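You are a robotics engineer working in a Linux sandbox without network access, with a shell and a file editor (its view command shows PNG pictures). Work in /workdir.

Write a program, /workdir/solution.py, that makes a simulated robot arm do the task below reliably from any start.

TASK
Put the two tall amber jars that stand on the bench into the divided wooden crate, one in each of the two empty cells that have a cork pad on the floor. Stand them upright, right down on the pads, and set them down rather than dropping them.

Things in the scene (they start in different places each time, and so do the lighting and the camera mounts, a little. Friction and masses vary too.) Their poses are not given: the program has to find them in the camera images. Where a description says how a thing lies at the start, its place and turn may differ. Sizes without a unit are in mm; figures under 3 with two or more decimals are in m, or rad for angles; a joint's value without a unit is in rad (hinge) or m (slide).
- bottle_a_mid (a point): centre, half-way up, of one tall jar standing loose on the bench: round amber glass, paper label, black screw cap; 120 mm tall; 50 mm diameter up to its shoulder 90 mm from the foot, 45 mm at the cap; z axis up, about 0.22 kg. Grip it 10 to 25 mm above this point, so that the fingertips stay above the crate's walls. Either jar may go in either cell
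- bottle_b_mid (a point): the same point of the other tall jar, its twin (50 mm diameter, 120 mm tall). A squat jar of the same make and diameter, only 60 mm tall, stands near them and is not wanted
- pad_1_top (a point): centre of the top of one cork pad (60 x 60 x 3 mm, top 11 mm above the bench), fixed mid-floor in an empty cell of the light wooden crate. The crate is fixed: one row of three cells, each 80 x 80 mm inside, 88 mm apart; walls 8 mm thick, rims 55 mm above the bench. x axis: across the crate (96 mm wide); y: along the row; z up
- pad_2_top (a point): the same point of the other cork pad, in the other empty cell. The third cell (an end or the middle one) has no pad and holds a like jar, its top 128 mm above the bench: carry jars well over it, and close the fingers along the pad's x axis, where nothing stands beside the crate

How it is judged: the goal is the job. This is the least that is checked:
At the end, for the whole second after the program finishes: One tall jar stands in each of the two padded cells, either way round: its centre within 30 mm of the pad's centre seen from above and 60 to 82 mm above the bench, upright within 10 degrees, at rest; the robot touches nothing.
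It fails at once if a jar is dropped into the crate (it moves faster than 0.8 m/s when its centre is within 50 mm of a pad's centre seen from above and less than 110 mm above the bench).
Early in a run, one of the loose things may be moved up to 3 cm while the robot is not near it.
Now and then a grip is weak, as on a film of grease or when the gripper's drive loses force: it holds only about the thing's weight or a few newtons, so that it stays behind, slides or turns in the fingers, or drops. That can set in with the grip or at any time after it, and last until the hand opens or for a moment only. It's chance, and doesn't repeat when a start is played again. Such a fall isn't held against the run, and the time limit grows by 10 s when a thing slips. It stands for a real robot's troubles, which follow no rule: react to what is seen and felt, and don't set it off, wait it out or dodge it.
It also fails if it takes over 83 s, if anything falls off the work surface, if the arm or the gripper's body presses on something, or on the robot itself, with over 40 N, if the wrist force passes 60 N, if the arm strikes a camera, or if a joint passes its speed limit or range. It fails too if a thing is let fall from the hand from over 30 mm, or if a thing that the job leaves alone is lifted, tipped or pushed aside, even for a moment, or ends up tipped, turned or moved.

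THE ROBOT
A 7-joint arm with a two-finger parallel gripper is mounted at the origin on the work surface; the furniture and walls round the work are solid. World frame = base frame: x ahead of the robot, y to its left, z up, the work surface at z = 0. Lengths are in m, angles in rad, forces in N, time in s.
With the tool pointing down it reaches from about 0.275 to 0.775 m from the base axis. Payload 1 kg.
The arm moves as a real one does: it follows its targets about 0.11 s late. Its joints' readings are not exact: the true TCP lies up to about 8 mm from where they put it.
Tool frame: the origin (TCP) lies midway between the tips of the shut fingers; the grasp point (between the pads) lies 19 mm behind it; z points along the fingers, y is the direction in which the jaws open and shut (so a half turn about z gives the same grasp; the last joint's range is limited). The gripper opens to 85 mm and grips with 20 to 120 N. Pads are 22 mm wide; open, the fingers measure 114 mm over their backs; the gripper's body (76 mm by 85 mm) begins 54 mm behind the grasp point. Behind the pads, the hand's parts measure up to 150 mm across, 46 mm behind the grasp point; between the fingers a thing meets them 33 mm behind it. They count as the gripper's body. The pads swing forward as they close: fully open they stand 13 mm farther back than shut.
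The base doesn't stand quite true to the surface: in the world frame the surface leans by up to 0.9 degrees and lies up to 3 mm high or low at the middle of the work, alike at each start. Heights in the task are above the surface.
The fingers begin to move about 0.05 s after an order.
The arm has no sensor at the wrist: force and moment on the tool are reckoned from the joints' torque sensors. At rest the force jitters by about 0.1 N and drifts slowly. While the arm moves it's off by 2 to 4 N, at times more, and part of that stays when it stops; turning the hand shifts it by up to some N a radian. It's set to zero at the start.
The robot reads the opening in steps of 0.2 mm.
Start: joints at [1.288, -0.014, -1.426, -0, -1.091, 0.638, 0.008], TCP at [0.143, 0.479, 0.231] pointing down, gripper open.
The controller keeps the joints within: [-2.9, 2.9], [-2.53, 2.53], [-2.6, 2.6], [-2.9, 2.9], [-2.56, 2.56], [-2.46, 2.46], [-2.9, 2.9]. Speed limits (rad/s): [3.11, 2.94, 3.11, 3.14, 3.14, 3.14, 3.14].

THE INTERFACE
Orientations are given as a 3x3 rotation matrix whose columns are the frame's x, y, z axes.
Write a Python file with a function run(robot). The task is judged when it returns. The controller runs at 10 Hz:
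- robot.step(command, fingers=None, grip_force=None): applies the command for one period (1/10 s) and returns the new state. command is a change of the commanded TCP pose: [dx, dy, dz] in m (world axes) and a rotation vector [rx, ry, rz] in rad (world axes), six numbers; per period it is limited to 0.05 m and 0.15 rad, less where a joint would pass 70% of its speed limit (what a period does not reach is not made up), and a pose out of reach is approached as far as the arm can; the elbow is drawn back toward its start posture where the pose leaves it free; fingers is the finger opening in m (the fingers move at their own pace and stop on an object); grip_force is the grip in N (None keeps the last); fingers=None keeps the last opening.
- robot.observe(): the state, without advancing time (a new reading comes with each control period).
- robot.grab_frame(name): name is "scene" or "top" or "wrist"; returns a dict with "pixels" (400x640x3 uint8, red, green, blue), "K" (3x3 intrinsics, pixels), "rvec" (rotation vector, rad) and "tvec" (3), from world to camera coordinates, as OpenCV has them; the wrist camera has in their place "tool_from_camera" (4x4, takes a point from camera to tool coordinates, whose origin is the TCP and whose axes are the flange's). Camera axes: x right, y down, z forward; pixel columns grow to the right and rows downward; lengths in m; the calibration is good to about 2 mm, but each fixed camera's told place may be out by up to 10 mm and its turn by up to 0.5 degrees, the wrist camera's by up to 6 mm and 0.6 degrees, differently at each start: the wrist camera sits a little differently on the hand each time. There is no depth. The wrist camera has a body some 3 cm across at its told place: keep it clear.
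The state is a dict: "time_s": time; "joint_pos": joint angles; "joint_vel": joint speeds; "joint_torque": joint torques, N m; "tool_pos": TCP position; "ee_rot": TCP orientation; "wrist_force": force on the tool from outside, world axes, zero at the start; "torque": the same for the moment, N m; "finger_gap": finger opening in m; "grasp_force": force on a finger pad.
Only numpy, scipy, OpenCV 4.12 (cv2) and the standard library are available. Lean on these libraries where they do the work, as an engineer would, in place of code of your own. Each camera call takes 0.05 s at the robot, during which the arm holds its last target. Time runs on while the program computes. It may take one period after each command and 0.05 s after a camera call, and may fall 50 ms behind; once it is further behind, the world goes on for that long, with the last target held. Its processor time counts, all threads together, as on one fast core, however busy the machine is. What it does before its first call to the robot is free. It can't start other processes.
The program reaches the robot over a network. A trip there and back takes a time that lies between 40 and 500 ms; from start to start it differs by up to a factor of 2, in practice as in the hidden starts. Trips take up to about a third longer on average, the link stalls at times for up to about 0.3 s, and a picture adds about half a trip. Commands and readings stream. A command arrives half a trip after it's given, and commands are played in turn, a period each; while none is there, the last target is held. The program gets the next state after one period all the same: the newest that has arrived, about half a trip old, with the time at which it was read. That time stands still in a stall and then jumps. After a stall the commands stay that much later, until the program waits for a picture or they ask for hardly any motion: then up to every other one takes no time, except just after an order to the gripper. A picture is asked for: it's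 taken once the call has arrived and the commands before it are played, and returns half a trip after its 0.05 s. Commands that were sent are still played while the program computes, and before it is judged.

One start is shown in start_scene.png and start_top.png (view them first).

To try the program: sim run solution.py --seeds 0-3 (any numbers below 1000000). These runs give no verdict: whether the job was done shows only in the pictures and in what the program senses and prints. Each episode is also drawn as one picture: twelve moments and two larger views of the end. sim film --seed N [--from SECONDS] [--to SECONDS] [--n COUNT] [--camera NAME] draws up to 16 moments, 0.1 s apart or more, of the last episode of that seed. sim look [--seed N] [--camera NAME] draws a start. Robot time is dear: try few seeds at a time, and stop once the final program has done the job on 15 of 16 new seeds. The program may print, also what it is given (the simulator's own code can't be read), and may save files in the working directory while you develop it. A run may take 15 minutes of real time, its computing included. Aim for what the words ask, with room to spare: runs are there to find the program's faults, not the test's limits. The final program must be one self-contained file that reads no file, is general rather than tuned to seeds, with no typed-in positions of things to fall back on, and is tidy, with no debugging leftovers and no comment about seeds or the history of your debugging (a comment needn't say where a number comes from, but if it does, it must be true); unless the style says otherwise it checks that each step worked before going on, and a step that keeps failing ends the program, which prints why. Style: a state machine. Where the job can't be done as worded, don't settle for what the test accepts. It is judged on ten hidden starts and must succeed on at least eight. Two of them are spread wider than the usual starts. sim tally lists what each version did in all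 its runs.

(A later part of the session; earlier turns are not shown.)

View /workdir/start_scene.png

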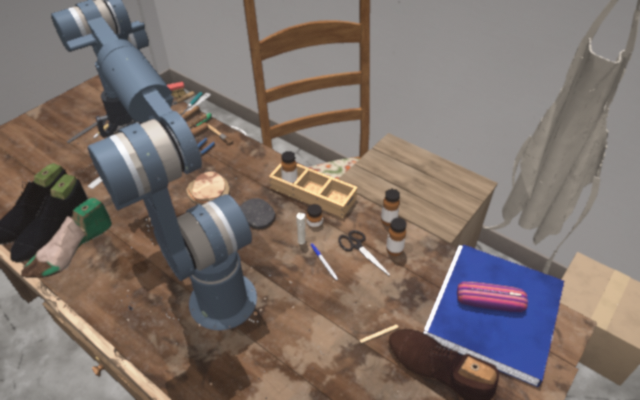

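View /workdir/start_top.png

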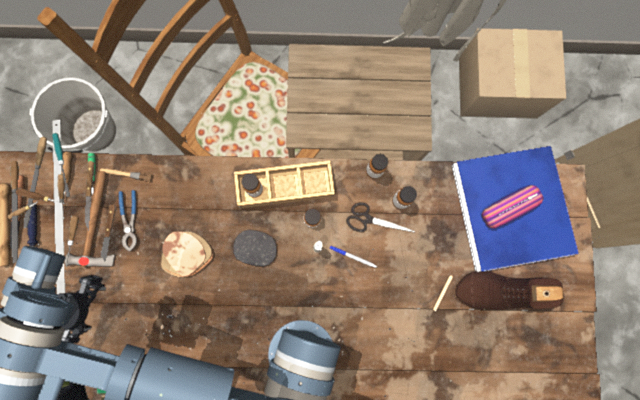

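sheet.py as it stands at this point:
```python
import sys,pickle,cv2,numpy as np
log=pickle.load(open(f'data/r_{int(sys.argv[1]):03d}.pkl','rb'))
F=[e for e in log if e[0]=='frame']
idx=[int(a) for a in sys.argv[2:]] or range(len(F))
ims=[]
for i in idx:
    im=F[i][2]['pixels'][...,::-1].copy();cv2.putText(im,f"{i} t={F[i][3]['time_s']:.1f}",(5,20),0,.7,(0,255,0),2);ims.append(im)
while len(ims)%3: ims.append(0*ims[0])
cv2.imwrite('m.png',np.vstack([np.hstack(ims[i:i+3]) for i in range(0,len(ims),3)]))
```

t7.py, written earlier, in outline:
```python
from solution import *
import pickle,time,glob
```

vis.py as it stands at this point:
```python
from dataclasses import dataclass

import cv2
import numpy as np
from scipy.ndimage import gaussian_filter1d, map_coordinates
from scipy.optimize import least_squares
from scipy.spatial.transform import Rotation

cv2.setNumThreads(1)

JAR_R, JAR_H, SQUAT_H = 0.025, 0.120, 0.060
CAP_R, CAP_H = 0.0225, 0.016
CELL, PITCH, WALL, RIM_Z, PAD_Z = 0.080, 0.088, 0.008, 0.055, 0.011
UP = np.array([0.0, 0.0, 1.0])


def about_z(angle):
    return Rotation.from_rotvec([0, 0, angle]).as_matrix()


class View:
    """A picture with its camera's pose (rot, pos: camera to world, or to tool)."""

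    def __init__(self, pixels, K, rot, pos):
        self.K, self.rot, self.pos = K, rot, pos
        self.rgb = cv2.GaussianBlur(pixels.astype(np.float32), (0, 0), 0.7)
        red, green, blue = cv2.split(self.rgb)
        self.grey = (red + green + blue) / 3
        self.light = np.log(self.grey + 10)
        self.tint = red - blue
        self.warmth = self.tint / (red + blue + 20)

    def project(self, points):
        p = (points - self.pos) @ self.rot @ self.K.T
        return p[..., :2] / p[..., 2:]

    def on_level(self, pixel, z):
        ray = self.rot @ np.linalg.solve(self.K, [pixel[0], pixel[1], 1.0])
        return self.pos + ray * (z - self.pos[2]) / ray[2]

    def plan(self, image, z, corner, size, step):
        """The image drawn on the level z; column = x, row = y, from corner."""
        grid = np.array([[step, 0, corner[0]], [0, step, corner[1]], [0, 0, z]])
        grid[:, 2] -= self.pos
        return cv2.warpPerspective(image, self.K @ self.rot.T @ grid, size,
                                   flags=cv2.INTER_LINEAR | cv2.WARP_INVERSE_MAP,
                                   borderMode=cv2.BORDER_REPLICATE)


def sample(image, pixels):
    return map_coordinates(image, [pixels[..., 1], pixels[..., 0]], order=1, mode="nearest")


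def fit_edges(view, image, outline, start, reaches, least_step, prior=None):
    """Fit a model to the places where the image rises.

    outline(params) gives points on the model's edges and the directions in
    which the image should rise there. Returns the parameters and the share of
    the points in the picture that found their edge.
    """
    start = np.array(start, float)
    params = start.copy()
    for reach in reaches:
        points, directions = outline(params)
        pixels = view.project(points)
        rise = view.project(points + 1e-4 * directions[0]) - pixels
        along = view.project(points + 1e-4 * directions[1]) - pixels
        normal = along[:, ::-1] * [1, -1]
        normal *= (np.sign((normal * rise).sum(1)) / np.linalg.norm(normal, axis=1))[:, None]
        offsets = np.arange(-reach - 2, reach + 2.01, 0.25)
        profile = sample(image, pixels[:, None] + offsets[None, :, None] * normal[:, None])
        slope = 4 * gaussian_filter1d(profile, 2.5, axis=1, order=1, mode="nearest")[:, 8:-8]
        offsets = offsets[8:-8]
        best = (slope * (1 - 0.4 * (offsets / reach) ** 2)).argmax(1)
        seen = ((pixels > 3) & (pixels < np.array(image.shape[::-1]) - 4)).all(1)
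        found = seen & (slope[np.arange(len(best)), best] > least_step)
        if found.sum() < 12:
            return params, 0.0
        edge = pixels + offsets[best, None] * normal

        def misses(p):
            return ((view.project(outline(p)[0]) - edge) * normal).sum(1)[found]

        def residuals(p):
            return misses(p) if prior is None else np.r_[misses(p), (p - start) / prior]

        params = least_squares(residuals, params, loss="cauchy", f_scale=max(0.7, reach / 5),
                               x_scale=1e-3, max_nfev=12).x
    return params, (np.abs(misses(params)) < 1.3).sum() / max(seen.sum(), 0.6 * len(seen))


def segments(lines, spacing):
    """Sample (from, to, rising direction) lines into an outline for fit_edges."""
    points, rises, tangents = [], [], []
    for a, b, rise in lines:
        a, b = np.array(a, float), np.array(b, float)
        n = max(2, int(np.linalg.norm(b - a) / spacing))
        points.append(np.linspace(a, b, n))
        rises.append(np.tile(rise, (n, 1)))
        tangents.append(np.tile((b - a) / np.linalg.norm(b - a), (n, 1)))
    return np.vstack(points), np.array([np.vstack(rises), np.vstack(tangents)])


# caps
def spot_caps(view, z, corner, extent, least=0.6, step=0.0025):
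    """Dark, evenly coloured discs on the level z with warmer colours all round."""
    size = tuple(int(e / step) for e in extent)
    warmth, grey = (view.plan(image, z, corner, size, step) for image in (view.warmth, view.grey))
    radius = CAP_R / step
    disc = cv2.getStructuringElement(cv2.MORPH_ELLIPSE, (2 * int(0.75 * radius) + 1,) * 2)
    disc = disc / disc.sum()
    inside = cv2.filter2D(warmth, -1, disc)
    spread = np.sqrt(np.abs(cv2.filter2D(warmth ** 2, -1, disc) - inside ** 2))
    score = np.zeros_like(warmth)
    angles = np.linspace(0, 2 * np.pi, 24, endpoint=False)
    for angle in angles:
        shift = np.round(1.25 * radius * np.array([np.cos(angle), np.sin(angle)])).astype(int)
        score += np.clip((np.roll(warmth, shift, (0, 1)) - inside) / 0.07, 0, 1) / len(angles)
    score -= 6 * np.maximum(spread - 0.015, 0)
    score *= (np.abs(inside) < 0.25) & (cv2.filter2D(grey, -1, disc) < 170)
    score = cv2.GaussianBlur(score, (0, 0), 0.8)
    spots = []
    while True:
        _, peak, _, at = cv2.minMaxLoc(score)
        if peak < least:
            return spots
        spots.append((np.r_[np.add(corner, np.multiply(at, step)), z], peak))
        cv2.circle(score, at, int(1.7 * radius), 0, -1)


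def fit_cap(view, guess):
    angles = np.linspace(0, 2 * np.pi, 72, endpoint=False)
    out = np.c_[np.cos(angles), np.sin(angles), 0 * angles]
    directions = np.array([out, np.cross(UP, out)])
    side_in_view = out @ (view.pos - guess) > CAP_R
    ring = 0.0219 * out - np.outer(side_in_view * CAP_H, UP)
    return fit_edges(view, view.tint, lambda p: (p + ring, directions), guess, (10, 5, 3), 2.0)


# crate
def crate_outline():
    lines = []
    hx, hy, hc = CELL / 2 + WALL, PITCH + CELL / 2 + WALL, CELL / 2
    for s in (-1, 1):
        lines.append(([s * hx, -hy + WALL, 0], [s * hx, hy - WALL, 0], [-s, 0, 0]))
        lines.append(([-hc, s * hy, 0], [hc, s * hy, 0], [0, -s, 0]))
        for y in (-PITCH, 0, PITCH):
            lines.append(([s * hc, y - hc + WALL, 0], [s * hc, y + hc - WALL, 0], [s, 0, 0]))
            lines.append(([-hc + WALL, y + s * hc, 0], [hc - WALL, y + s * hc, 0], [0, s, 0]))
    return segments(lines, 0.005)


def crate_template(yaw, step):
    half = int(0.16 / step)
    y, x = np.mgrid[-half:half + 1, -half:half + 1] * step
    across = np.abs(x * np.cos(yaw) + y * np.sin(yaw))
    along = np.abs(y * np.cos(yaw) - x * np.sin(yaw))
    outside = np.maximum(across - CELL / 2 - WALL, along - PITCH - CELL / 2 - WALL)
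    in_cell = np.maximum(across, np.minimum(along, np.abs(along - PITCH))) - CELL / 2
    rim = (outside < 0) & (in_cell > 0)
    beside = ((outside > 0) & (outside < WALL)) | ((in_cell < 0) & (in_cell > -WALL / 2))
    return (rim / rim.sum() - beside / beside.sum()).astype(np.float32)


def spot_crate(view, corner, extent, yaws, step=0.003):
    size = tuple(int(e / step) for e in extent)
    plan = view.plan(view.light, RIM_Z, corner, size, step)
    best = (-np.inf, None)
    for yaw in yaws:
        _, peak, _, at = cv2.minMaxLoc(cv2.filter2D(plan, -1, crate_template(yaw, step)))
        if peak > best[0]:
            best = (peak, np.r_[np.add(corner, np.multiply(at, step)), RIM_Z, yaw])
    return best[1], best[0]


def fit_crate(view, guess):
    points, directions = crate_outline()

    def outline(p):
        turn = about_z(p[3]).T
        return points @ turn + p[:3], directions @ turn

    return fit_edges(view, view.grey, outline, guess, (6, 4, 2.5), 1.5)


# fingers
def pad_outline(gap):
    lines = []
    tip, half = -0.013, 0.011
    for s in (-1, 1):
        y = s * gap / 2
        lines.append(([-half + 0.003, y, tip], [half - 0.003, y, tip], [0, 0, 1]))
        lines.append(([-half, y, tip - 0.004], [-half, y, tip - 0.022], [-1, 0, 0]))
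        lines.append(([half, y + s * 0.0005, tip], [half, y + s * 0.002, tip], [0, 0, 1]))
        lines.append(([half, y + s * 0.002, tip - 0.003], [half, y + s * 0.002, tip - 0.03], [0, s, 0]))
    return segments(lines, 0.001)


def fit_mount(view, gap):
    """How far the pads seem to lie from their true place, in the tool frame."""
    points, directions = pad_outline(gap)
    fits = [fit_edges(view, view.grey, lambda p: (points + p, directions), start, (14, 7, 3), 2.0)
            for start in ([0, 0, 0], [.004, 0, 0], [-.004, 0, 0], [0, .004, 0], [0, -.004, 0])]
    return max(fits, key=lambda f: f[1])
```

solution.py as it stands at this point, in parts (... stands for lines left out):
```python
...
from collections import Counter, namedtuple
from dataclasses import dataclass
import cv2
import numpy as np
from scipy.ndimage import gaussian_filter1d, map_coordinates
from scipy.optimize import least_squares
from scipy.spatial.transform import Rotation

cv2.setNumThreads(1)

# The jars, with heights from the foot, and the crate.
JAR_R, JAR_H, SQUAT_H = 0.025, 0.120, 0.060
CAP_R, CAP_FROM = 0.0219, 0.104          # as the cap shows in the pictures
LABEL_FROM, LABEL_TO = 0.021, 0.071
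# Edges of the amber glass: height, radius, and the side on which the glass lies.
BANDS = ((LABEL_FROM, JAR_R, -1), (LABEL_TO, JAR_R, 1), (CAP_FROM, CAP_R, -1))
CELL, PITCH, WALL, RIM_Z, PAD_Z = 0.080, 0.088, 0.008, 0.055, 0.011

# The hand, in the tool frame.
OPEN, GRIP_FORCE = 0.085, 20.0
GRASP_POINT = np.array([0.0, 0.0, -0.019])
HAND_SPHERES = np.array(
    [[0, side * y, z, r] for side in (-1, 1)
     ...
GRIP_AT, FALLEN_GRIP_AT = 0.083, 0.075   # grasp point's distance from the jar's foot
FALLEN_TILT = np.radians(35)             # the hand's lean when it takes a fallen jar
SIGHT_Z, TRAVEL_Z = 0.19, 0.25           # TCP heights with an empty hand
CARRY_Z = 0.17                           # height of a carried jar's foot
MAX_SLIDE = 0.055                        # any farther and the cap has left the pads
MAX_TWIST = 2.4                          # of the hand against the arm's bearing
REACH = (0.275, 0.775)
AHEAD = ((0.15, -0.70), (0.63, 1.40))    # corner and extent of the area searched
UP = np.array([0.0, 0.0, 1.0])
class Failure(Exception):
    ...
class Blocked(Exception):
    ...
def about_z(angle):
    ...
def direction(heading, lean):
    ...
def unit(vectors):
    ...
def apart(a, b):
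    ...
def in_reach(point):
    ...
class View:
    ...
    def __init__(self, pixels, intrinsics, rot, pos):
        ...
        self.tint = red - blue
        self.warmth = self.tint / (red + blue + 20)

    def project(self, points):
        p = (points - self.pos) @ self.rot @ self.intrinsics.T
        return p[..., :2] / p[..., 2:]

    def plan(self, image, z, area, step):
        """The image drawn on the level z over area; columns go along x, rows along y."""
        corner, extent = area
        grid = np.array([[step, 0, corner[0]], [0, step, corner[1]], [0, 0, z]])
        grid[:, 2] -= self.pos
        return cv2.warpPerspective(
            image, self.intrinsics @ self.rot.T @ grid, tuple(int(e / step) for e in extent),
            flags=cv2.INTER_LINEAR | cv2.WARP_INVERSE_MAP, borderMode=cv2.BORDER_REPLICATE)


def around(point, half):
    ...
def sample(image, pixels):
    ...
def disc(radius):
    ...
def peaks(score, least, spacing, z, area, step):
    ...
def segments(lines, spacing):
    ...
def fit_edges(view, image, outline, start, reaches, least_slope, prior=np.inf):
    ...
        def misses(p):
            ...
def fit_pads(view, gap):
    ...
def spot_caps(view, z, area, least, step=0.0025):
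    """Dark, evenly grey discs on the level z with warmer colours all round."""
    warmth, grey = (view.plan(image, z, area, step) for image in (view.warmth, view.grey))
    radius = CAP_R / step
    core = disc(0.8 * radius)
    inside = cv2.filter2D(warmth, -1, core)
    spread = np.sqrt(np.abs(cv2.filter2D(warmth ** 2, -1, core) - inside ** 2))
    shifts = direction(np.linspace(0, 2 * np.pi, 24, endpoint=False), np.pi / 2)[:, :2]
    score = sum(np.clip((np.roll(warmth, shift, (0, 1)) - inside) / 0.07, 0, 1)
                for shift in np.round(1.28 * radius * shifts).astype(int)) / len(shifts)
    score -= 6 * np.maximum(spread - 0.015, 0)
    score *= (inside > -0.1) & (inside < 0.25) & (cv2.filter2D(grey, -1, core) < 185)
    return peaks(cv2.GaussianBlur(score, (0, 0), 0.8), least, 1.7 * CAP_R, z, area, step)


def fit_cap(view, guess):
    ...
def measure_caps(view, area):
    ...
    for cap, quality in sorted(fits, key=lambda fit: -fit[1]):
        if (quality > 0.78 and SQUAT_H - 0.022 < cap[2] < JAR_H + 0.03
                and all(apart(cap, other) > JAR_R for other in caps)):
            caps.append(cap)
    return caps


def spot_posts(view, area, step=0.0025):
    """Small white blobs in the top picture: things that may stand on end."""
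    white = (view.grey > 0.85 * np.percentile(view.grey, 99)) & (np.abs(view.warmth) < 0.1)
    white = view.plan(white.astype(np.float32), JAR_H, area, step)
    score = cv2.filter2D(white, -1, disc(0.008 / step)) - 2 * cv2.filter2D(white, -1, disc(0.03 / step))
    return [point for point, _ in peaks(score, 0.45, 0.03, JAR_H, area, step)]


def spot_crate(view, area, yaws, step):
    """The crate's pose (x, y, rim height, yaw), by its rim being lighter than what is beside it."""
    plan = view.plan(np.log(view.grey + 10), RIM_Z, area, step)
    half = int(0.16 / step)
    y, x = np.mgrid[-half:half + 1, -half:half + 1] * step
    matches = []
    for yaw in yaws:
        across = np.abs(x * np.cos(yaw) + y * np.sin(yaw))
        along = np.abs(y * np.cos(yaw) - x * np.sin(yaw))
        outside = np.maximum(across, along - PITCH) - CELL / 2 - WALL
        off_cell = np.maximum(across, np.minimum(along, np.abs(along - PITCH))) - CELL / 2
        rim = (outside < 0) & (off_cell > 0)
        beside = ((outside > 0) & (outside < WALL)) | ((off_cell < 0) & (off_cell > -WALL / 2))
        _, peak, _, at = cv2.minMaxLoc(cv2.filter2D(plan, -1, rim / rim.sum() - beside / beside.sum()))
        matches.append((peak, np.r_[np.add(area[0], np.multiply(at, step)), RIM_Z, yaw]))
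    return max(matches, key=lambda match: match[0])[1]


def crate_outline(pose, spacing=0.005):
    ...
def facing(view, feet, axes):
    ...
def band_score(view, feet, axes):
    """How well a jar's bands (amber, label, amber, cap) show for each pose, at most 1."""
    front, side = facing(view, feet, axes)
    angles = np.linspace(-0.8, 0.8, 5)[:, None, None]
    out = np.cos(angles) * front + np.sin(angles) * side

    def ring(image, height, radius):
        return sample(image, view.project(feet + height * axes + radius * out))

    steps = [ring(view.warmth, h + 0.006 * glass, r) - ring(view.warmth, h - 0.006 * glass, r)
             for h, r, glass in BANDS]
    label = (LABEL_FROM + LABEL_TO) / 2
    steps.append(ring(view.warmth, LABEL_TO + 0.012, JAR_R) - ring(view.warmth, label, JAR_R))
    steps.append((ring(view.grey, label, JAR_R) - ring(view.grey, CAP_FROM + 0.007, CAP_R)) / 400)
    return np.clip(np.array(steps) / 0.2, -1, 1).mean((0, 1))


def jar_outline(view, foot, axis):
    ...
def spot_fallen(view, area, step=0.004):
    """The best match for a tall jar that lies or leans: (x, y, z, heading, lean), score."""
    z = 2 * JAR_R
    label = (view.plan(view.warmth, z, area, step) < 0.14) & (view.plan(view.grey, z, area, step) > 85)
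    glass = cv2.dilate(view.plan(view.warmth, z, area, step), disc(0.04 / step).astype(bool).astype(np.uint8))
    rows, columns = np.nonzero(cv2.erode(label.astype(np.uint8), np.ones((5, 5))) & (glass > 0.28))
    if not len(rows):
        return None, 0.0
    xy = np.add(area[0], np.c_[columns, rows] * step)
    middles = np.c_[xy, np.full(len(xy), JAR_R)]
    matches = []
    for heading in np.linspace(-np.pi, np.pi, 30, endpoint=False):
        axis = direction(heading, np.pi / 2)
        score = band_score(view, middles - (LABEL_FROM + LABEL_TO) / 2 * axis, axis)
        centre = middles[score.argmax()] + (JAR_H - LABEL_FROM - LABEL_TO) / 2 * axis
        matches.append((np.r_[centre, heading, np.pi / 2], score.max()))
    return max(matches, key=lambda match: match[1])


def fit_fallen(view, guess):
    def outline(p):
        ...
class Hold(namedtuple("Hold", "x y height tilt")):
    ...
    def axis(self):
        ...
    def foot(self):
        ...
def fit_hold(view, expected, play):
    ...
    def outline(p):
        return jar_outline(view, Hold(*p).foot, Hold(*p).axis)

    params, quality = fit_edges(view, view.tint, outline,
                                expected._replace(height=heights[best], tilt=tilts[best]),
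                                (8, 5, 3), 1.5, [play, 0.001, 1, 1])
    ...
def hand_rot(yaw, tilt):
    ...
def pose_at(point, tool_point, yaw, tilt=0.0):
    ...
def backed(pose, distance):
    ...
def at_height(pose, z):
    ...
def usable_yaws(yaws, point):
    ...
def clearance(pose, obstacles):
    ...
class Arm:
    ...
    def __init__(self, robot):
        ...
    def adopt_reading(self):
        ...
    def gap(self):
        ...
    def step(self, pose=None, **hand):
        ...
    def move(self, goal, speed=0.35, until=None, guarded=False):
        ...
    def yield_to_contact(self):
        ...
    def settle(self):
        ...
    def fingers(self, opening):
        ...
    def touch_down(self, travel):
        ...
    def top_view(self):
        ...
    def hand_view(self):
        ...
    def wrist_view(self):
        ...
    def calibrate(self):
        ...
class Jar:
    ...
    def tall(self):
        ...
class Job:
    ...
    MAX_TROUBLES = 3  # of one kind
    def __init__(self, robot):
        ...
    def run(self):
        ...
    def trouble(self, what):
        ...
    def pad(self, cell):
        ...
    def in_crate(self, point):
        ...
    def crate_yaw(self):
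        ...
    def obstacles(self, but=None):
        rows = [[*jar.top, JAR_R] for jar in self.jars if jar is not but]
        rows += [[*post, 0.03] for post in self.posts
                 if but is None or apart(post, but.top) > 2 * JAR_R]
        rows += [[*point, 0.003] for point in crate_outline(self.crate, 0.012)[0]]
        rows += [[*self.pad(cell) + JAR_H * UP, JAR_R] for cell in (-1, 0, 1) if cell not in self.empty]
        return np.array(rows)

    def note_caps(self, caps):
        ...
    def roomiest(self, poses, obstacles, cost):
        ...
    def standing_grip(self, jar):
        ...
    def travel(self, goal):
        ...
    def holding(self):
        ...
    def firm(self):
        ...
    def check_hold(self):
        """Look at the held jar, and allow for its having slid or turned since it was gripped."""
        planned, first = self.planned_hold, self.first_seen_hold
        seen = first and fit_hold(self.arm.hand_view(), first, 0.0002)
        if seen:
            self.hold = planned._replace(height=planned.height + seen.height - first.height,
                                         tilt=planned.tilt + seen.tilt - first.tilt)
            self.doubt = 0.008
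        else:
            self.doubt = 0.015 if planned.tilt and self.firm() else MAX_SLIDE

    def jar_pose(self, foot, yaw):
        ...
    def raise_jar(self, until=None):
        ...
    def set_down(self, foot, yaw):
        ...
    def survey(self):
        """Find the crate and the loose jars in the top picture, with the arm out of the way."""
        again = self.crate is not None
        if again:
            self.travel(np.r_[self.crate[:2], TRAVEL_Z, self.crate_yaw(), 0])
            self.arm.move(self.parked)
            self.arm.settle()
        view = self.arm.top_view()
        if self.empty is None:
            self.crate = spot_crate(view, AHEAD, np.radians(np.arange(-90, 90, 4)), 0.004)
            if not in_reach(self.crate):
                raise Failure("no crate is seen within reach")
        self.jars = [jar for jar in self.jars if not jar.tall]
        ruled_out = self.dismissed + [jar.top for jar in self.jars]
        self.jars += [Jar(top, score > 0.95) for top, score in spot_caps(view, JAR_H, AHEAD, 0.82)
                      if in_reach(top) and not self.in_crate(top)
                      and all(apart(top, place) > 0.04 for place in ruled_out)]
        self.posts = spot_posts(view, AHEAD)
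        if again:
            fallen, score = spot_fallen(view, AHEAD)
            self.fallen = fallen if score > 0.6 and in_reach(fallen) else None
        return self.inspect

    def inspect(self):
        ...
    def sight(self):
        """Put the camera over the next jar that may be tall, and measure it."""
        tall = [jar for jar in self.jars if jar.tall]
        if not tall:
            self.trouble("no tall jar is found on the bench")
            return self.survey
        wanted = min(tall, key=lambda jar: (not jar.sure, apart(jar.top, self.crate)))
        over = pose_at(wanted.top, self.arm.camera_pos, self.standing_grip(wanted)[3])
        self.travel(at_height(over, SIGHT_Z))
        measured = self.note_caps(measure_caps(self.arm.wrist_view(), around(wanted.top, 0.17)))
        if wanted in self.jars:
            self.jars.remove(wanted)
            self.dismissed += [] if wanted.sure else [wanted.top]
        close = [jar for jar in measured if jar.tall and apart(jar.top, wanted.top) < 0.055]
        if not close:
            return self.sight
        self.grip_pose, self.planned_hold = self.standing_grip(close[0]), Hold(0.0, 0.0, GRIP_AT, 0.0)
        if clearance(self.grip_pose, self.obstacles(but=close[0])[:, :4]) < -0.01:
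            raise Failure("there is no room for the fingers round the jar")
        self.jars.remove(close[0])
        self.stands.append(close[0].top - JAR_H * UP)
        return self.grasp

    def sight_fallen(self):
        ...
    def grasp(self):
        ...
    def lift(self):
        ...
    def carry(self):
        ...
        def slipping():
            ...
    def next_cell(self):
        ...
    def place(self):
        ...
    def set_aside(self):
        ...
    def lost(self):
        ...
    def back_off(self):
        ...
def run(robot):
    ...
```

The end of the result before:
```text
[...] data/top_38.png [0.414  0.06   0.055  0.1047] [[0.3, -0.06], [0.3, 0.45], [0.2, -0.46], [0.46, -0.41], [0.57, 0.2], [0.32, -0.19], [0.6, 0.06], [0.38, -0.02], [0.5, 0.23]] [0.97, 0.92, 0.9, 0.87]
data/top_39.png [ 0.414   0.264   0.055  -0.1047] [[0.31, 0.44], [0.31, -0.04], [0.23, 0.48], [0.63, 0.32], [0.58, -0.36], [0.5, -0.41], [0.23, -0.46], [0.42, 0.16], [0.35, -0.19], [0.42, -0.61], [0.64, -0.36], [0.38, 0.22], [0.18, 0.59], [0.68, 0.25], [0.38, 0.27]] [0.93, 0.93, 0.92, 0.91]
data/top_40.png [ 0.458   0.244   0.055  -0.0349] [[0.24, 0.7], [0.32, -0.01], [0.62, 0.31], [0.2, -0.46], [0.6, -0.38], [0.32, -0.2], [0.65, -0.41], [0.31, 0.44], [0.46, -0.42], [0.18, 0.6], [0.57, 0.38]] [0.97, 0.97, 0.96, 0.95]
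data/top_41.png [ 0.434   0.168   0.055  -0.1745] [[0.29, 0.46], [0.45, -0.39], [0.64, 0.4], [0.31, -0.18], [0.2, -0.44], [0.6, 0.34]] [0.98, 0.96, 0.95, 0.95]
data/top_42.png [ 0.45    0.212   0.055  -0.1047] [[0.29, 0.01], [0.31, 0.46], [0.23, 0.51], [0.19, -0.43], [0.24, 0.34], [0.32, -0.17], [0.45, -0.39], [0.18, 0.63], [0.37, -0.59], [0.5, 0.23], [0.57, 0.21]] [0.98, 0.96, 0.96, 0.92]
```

```bash
cd /workdir; python3 - <<'E'
s=open('solution.py').read()
a=s.index('def spot_posts');b=s.index('def spot_crate')
s=s[:a]+'''def spot_posts(view, area, step=0.0025):
    """Small white blobs in the top picture: things that may stand on end."""
    white = view.plan(view.grey - np.abs(view.tint), JAR_H, area, step)
    white = cv2.filter2D(white, -1, disc(0.005 / step))
    ring = np.zeros((21, 21), np.uint8)
    cv2.circle(ring, (10, 10), int(0.024 / step), 1)
    return [point for point, _ in peaks(white - cv2.dilate(white, ring), 50, 0.03, JAR_H, area, step)]


'''+s[b:]
s=s.replace("disc(0.8 * radius)","disc(0.75 * radius)").replace("1.28 * radius","1.25 * radius")
s=s.replace("first, 0.0002)","first, 1e-5)").replace("[play, 0.001, 1, 1]","[play, play, 1, 1]")
s=s.replace('''        rows += [[*post, 0.03] for post in self.posts
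                 if but is None or apart(post, but.top) > 2 * JAR_R]
''','''        rows += [[*post, 0.03] for post in self.posts]
''')
s=s.replace('''        self.posts = spot_posts(view, AHEAD)
''','''        self.posts = [post for post in spot_posts(view, AHEAD) if not self.in_crate(post)
                      and all(apart(post, jar.top) > 2 * JAR_R for jar in self.jars)]
''')
s=s.replace("self.obstacles(but=close[0])[:, :4]) < -0.01","self.obstacles(but=close[0])) < -0.01")
open('solution.py','w').write(s)
E
python3 t7.py | grep -v -e '^   ' -e '^(' -e '^\['
cat > lay.py <<'E'

import json
np.set_printoptions(precision=4, suppress=True)
CFG = json.load(open('cfg.json'))
class Job(Job):
    laid = False
    def grasp(self):
        if self.laid: 
            print('   grip', self.grip_pose, 'room', clearance(self.grip_pose, self.obstacles())); return super().grasp()
        self.laid = True
        arm = self.arm; stand = self.stands[-1]
        sgn = CFG.get('side', 1)
        self.planned_hold = self.hold = Hold(0., 0., FALLEN_GRIP_AT, sgn * (FALLEN_TILT - np.pi / 2))
        b = np.arctan2(stand[1], stand[0])
        poses = [p for p in (self.jar_pose(stand, y) for y in b + np.radians(np.arange(-120, 121, 15))) if in_reach(backed(p, .3))]
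        g = self.roomiest(poses, self.obstacles(), lambda p: abs(p[3] - arm.pose[3]))
        arm.move(at_height(backed(g, .08), SIGHT_Z)); arm.move(backed(g, .08)); arm.move(g, speed=.13); arm.settle(); arm.fingers(0.)
        self.doubt = .008; self.raise_jar()
        c = np.r_[CFG['xy'], stand[2] + JAR_R + .004]
        yaw = usable_yaws([np.radians(CFG['heading']) + (np.pi if sgn > 0 else 0)], c)[0]
        p = pose_at(c, GRASP_POINT, yaw, sgn * FALLEN_TILT)
        arm.move(at_height(p, .2)); arm.move(at_height(p, p[2] + .01), speed=.15); arm.settle(); print('lay', arm.touch_down(.02), p, arm.state['joint_pos'])
        return self.lost
    def lift(self):
        print('   joints', self.arm.state['joint_pos'], self.arm.gap); return super().lift()
    def inspect(self):
        r = super().inspect(); print('   fallen', self.fallen, 'empty', self.empty)
        return None if len(self.empty) < 2 else r
E
echo '{"xy":[0.43,-0.05],"heading":80}' > cfg.json
cat solution.py wrap.py > dev.py; sim run dev.py --seeds 10
```

```text
run 0 [ 0.482   0.216   0.055  -0.1745] 0.497853047 [[0.34, 0.05], [0.2, 0.57], [0.33, 0.47], [0.31, 0.36], [0.43, -0.26]]
run 1 [0.478  0.248  0.055  0.0349] 0.6253702799999994 [[0.31, 0.46], [0.22, 0.7], [0.29, 0.35], [0.77, 0.07], [0.4, -0.34], [0.18, 0.57]]
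run 2 [0.442  0.208  0.055  0.1047] 0.5711761110000007 [[0.33, 0.03], [0.32, 0.47], [0.3, 0.36]]
run 3 [0.482  0.252  0.055  0.2443] 0.4936923800000006 [[0.32, 0.04], [0.33, 0.47], [0.31, 0.36]]
run 4 [0.438  0.168  0.055  0.0349] 0.6476785849999995 [[0.35, -0.07], [0.32, 0.47], [0.3, 0.36], [0.22, 0.67]]
run 5 [0.43   0.268  0.055  0.2443] 0.549191973000001 [[0.32, 0.0], [0.23, 0.55], [0.32, 0.47], [0.3, 0.36], [0.35, 0.46], [0.15, 0.7], [0.44, -0.6], [0.42, 0.57]]
data/top_10.png [ 0.41    0.196   0.055  -0.1047] [[0.3, 0.47], [0.2, 0.7], [0.29, 0.36], [0.42, -0.56]] [1.0, 0.99, 0.99, 0.83]
data/top_20.png [ 0.422   0.136   0.055  -0.1047] [[0.2, 0.7], [0.3, 0.47], [0.4, 0.12], [0.52, 0.04]] [1.0, 0.99, 0.99, 0.99, 0.89]
data/top_21.png [0.41   0.252  0.055  0.0349] [[0.29, 0.05], [0.31, 0.47], [0.16, -0.35], [0.29, 0.36], [0.18, 0.58]] [1.0, 1.0, 0.99, 0.99]
data/top_22.png [ 0.442   0.16    0.055  -0.0349] [[0.29, -0.07], [0.16, -0.36], [0.3, 0.45], [0.2, 0.69], [0.38, -0.59]] [1.0, 0.99, 0.99, 0.98]
data/top_23.png [ 0.426   0.296   0.055  -0.1047] [[0.31, 0.05], [0.33, 0.48], [0.43, -0.25], [0.46, -0.1], [0.2, 0.58]] [0.99, 0.99, 0.99, 0.97]
data/top_24.png [0.45   0.236  0.055  0.1047] [[0.31, -0.03], [0.32, 0.45], [0.22, 0.69], [0.43, 0.54], [0.3, 0.34], [0.77, 0.05], [0.15, 0.68], [0.41, -0.62]] [1.0, 1.0, 0.99, 0.98]
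data/top_25.png [0.43   0.152  0.055  0.1047] [[0.24, 0.7], [0.33, 0.47], [0.3, 0.36]] [1.0, 0.99, 0.98, 0.88]
data/top_26.png [0.422  0.264  0.055  0.1745] [[0.3, 0.46], [0.15, 0.7]] [1.0, 0.99, 0.99, 0.99]
data/top_27.png [ 0.438   0.228   0.055  -0.1745] [[0.31, 0.01], [0.33, 0.47], [0.25, 0.7], [0.31, 0.36], [0.76, 0.07]] [1.0, 0.99, 0.99, 0.97]
data/top_28.png [ 0.458   0.244   0.055  -0.0349] [[0.3, 0.48], [0.28, 0.37], [0.4, 0.58], [0.42, -0.58]] [1.0, 1.0, 1.0, 1.0, 0.82]
data/top_29.png [ 0.426   0.196   0.055  -0.0349] [[0.31, 0.01], [0.2, 0.7], [0.3, 0.45], [0.16, -0.37], [0.28, 0.34]] [1.0, 0.99, 0.98, 0.98]
data/top_30.png [ 0.434   0.144   0.055  -0.0349] [[0.33, 0.45], [0.25, 0.69], [0.24, 0.64], [0.3, 0.58], [0.2, 0.55], [0.43, 0.54]] [0.99, 0.99, 0.99, 0.99, 0.88]
data/top_31.png [ 0.406   0.22    0.055  -0.0349] [[0.32, -0.01], [0.32, 0.47], [0.24, 0.7], [0.3, 0.36], [0.28, 0.6]] [1.0, 1.0, 1.0, 1.0, 0.83]
data/top_32.png [0.39   0.22   0.055  0.0349] [[0.29, 0.04], [0.3, 0.47], [0.21, 0.7], [0.29, 0.36], [0.4, -0.58]] [0.99, 0.99, 0.99, 0.98, 0.83]
data/top_33.png [0.402  0.212  0.055  0.3142] [[0.3, -0.02], [0.16, -0.38], [0.39, 0.53], [0.29, 0.44], [0.18, 0.69], [0.17, 0.64], [0.15, 0.55], [0.26, 0.33], [0.38, -0.62]] [1.0, 0.99, 0.99, 0.98, 0.91]
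data/top_34.png [ 0.414   0.24    0.055  -0.0349] [[0.31, -0.01], [0.31, 0.46], [0.2, 0.7], [0.29, 0.35], [0.77, 0.08]] [1.0, 1.0, 1.0, 0.82]
data/top_35.png [ 0.458   0.188   0.055  -0.0349] [[0.31, -0.03], [0.29, 0.36], [0.31, 0.46], [0.18, 0.57], [0.21, 0.3], [0.22, 0.7], [0.26, 0.28], [0.4, -0.59]] [1.0, 1.0, 0.99, 0.93, 0.86]
data/top_36.png [ 0.402   0.196   0.055  -0.1745] [[0.28, -0.03], [0.3, 0.44], [0.21, 0.69], [0.17, -0.38], [0.28, 0.34]] [1.0, 1.0, 0.99, 0.99]
data/top_37.png [ 0.41    0.24    0.055  -0.1745] [[0.3, 0.01], [0.21, 0.69], [0.31, 0.45], [0.16, -0.36], [0.29, 0.34], [0.18, 0.56]] [1.0, 0.99, 0.99, 0.99]
data/top_38.png [0.414  0.06   0.055  0.1047] [[0.3, -0.06], [0.3, 0.45], [0.16, -0.38], [0.17, 0.57], [0.28, 0.34], [0.4, 0.54]] [1.0, 0.99, 0.96, 0.93]
data/top_39.png [ 0.414   0.264   0.055  -0.1047] [[0.31, -0.04], [0.32, 0.44], [0.42, 0.54], [0.22, 0.68], [0.76, 0.05], [0.42, -0.61]] [1.0, 0.99, 0.99, 0.99]
data/top_40.png [ 0.458   0.244   0.055  -0.0349] [[0.31, -0.01], [0.16, -0.38], [0.31, 0.44], [0.24, 0.7], [0.29, 0.34], [0.38, -0.62]] [1.0, 1.0, 1.0, 0.99]
data/top_41.png [ 0.434   0.168   0.055  -0.1745] [[0.29, 0.46], [0.16, -0.37], [0.21, 0.7], [0.27, 0.35]] [1.0, 1.0, 0.99, 0.97, 0.83]
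data/top_42.png [ 0.45    0.212   0.055  -0.1047] [[0.29, 0.01], [0.31, 0.46], [0.16, -0.36], [0.37, -0.59], [0.29, 0.36]] [1.0, 1.0, 1.0, 0.99, 0.82]
seed 10: ran (36.99 s, 1.15 s of it while the program computed)
  peaks (forces smoothed over 0.04 s; joint_speed as a share of its limit): {'wrist_N': 18.9, 'joint_speed': 0.28}
  printed:
      0.0 s  survey
      0.0 s  inspect
      3.3 s  sight
      5.5 s  grasp
      8.3 s  lift
      9.2 s  carry
     13.1 s  place
     17.4 s  inspect
     19.4 s  sight
     21.9 s  grasp
     24.9 s  lift
     25.8 s  carry
     29.4 s  place
     33.4 s  inspect
    Both tall jars stand in the crate.
    saved data/r_006.pkl
seed 10 drawn, picture: /workdir/pics/film_12_10.png
1 run
```

```bash
cd /workdir; python3 - <<'E'
s=open('solution.py').read()
s=s.replace('''        self.posts = [post for post in spot_posts(view, AHEAD) if not self.in_crate(post)
                      and all(apart(post, jar.top) > 2 * JAR_R for jar in self.jars)]
''','''        labels = [view.on_level(np.r_[jar.top[:2], LABEL_MID], JAR_H) for jar in self.jars]
        self.posts = [post for post in spot_posts(view, AHEAD) if not self.in_crate(post)
                      and all(apart(post, label) > 1.8 * JAR_R for label in labels)]
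''')
s=s.replace('''    def plan(self,''','''    def on_level(self, point, z):
        """Where the line of sight to point crosses the level z."""
        return self.pos + (point - self.pos) * (z - self.pos[2]) / (point[2] - self.pos[2])

    def plan(self,''')
s=s.replace("LABEL_FROM, LABEL_TO = 0.021, 0.071","LABEL_FROM, LABEL_MID, LABEL_TO = 0.021, 0.046, 0.071")
s=s.replace("    label = (LABEL_FROM + LABEL_TO) / 2\n","").replace("view.warmth, label,","view.warmth, LABEL_MID,").replace("view.grey, label,","view.grey, LABEL_MID,")
s=s.replace("(LABEL_FROM + LABEL_TO) / 2 * axis","LABEL_MID * axis").replace("(JAR_H - LABEL_FROM - LABEL_TO) / 2 * axis","(JAR_H / 2 - LABEL_MID) * axis")
s=s.replace("fallen, score = spot_fallen(view, AHEAD)","fallen, score = spot_fallen(view, ((.15,-.7),(.42,1.1)))")
open('solution.py','w').write(s)
E
cat solution.py lay.py wrap.py > dev.py; sim run dev.py --seeds 11; python3 sheet.py 7
```

View /workdir/m.png

```text
seed 11: ran (63.32 s, 1.04 s of it while the program computed)
  peaks (forces smoothed over 0.04 s; joint_speed as a share of its limit): {'wrist_N': 15.08, 'joint_speed': 0.4}
  printed:
      0.0 s  survey
      0.0 s  inspect
       fallen None empty [-1, 0]
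      3.0 s  sight
      5.0 s  grasp
    lay True [ 0.4281 -0.0607  0.0085 -1.7453  0.6109] [ 0.3694  0.2318 -1.8167 -0.5194 -1.0082  0.4518  2.2715]
     18.9 s  lost
     20.0 s  survey
     27.9 s  inspect
       fallen [ 0.4143 -0.0627  0.025   1.2566  1.5708] empty [-1, 0]
     30.5 s  sight_fallen
     32.7 s  grasp
       grip [ 0.4307 -0.0621  0.0161  1.3878 -0.6109] room 0.03469383585419233
     36.4 s  lift
       joints [ 0.3617  0.2201 -1.8032 -0.5146 -1.0171  0.4617 -0.8827] 0.048841
     37.1 s  set_aside
     47.1 s  sight
     48.9 s  grasp
       grip [0.5128 0.0083 0.0595 1.6011 0.    ] room 0.09245456119980168
     51.7 s  lift
       joints [ 0.0236  0.1298 -1.641   0.0011 -0.958   0.4118 -1.5779] 0.049062
     52.6 s  carry
     56.1 s  place
     60.1 s  inspect
       fallen None empty [-1]
    Both tall jars stand in the crate.
    saved data/r_007.pkl
seed 11 drawn, picture: /workdir/pics/film_13_11.png
1 run
```

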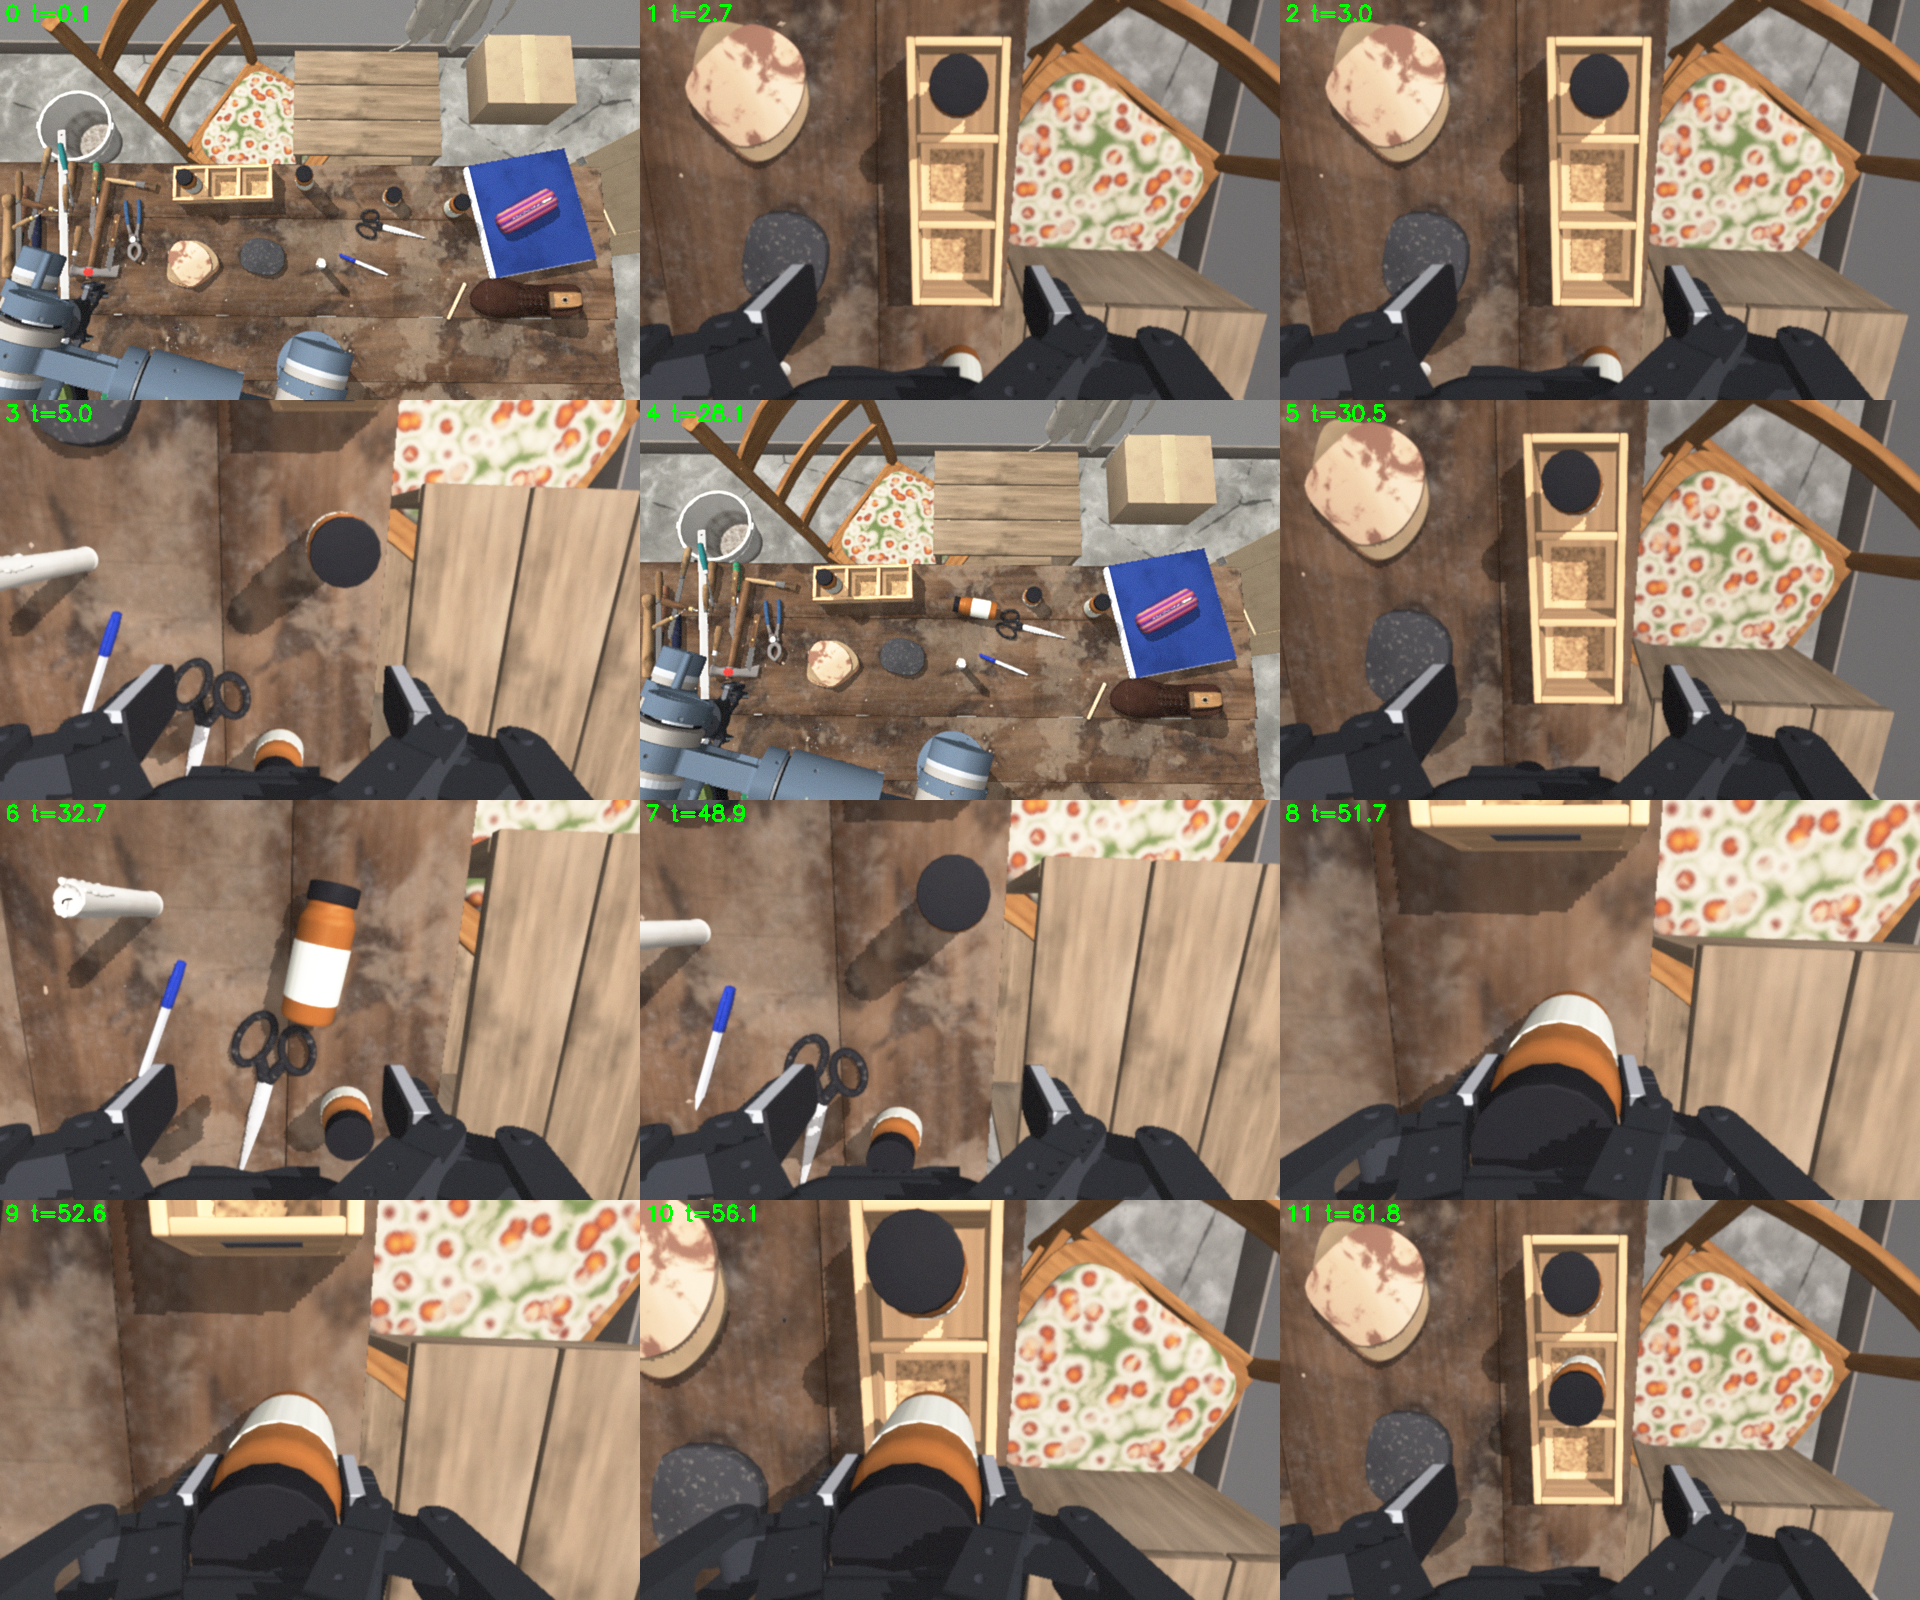

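```bash
cd /workdir; cat > t8.py <<'E'
from t7 import *
from scipy.signal import find_peaks
log=pickle.load(open('data/r_007.pkl','rb'));F=[e[2:] for e in log if e[0]=='frame']
f,s=F[1];T=f['tool_from_camera'];off,q=fit_pads(View(f['pixels'],f['K'],T[:3,:3],T[:3,3]),s['finger_gap']);cp=T[:3,3]-off
v=mk(*F[6],cp);g,sc=spot_fallen(v,around([.42,-.06],.11));p,q=fit_fallen(v,g);print(g,sc,p,q,v.pos)
for z in (p[2],0.0205):
  c=v.on_level(p[:3],z);ax=direction(p[3],np.pi/2);h=np.arange(-.01,.13,.00025)
  for R in(.025,.022):
    px=v.project(c+(h[:,None]-.06)*ax+R*UP);t=sample(v.tint,px);gg=gaussian_filter1d(t,3,order=1)
    print(z,R,[(round(float(h[i])*1000,1),round(float(gg[i]),1)) for i in find_peaks(abs(gg),height=1.2)[0]])
  w=np.arange(-.035,.035,.00025);side=np.cross(UP,ax)
  for hh in(.04,.08,.112):
    gg=gaussian_filter1d(sample(v.tint,v.project(c+(hh-.06)*ax+w[:,None]*side)),3,order=1);print('  w',hh,[round(float(w[i])*1000,1) for i in find_peaks(abs(gg),height=1.2)[0]])
cv2.imwrite('m.png',np.hstack([cv2.resize(F[6][0]['pixels'][60:250,240:400,::-1],None,fx=4,fy=4,interpolation=cv2.INTER_CUBIC),cv2.resize(F[4][0]['pixels'][160:255,295:375,::-1],None,fx=8,fy=8,interpolation=cv2.INTER_CUBIC)]))
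E
python3 t8.py
```

View /workdir/m.png

```text
[ 0.4303 -0.0687  0.025   1.2566  1.5708] 1.0 [ 0.4299 -0.0661  0.0288  1.3877  1.5703] 1.0 [ 0.4198 -0.0277  0.3352]
0.02881138368703984 0.025 [(-7.5, -2.4), (3.8, 8.8), (21.0, -13.3), (71.0, 13.5), (104.0, -13.4), (119.3, 4.7)]
0.02881138368703984 0.022 [(-8.5, -2.3), (2.8, 8.8), (20.3, -13.2), (70.8, 13.4), (104.3, -13.4), (119.5, 4.7)]
  w 0.04 [-25.2, 25.0]
  w 0.08 [-24.7, 17.5, 24.0]
  w 0.112 [-21.7, 21.3]
0.0205 0.025 [(-9.0, -1.8), (2.0, 8.6), (19.8, -13.1), (71.3, 13.3), (105.3, -13.2), (121.0, 4.6)]
0.0205 0.022 [(1.0, 8.6), (19.0, -13.0), (71.0, 13.2), (105.5, -13.1), (121.3, 4.6)]
  w 0.04 [-26.0]
  w 0.08 [-25.2, 17.8, 24.8]
  w 0.112 [-22.2, 22.0]
```

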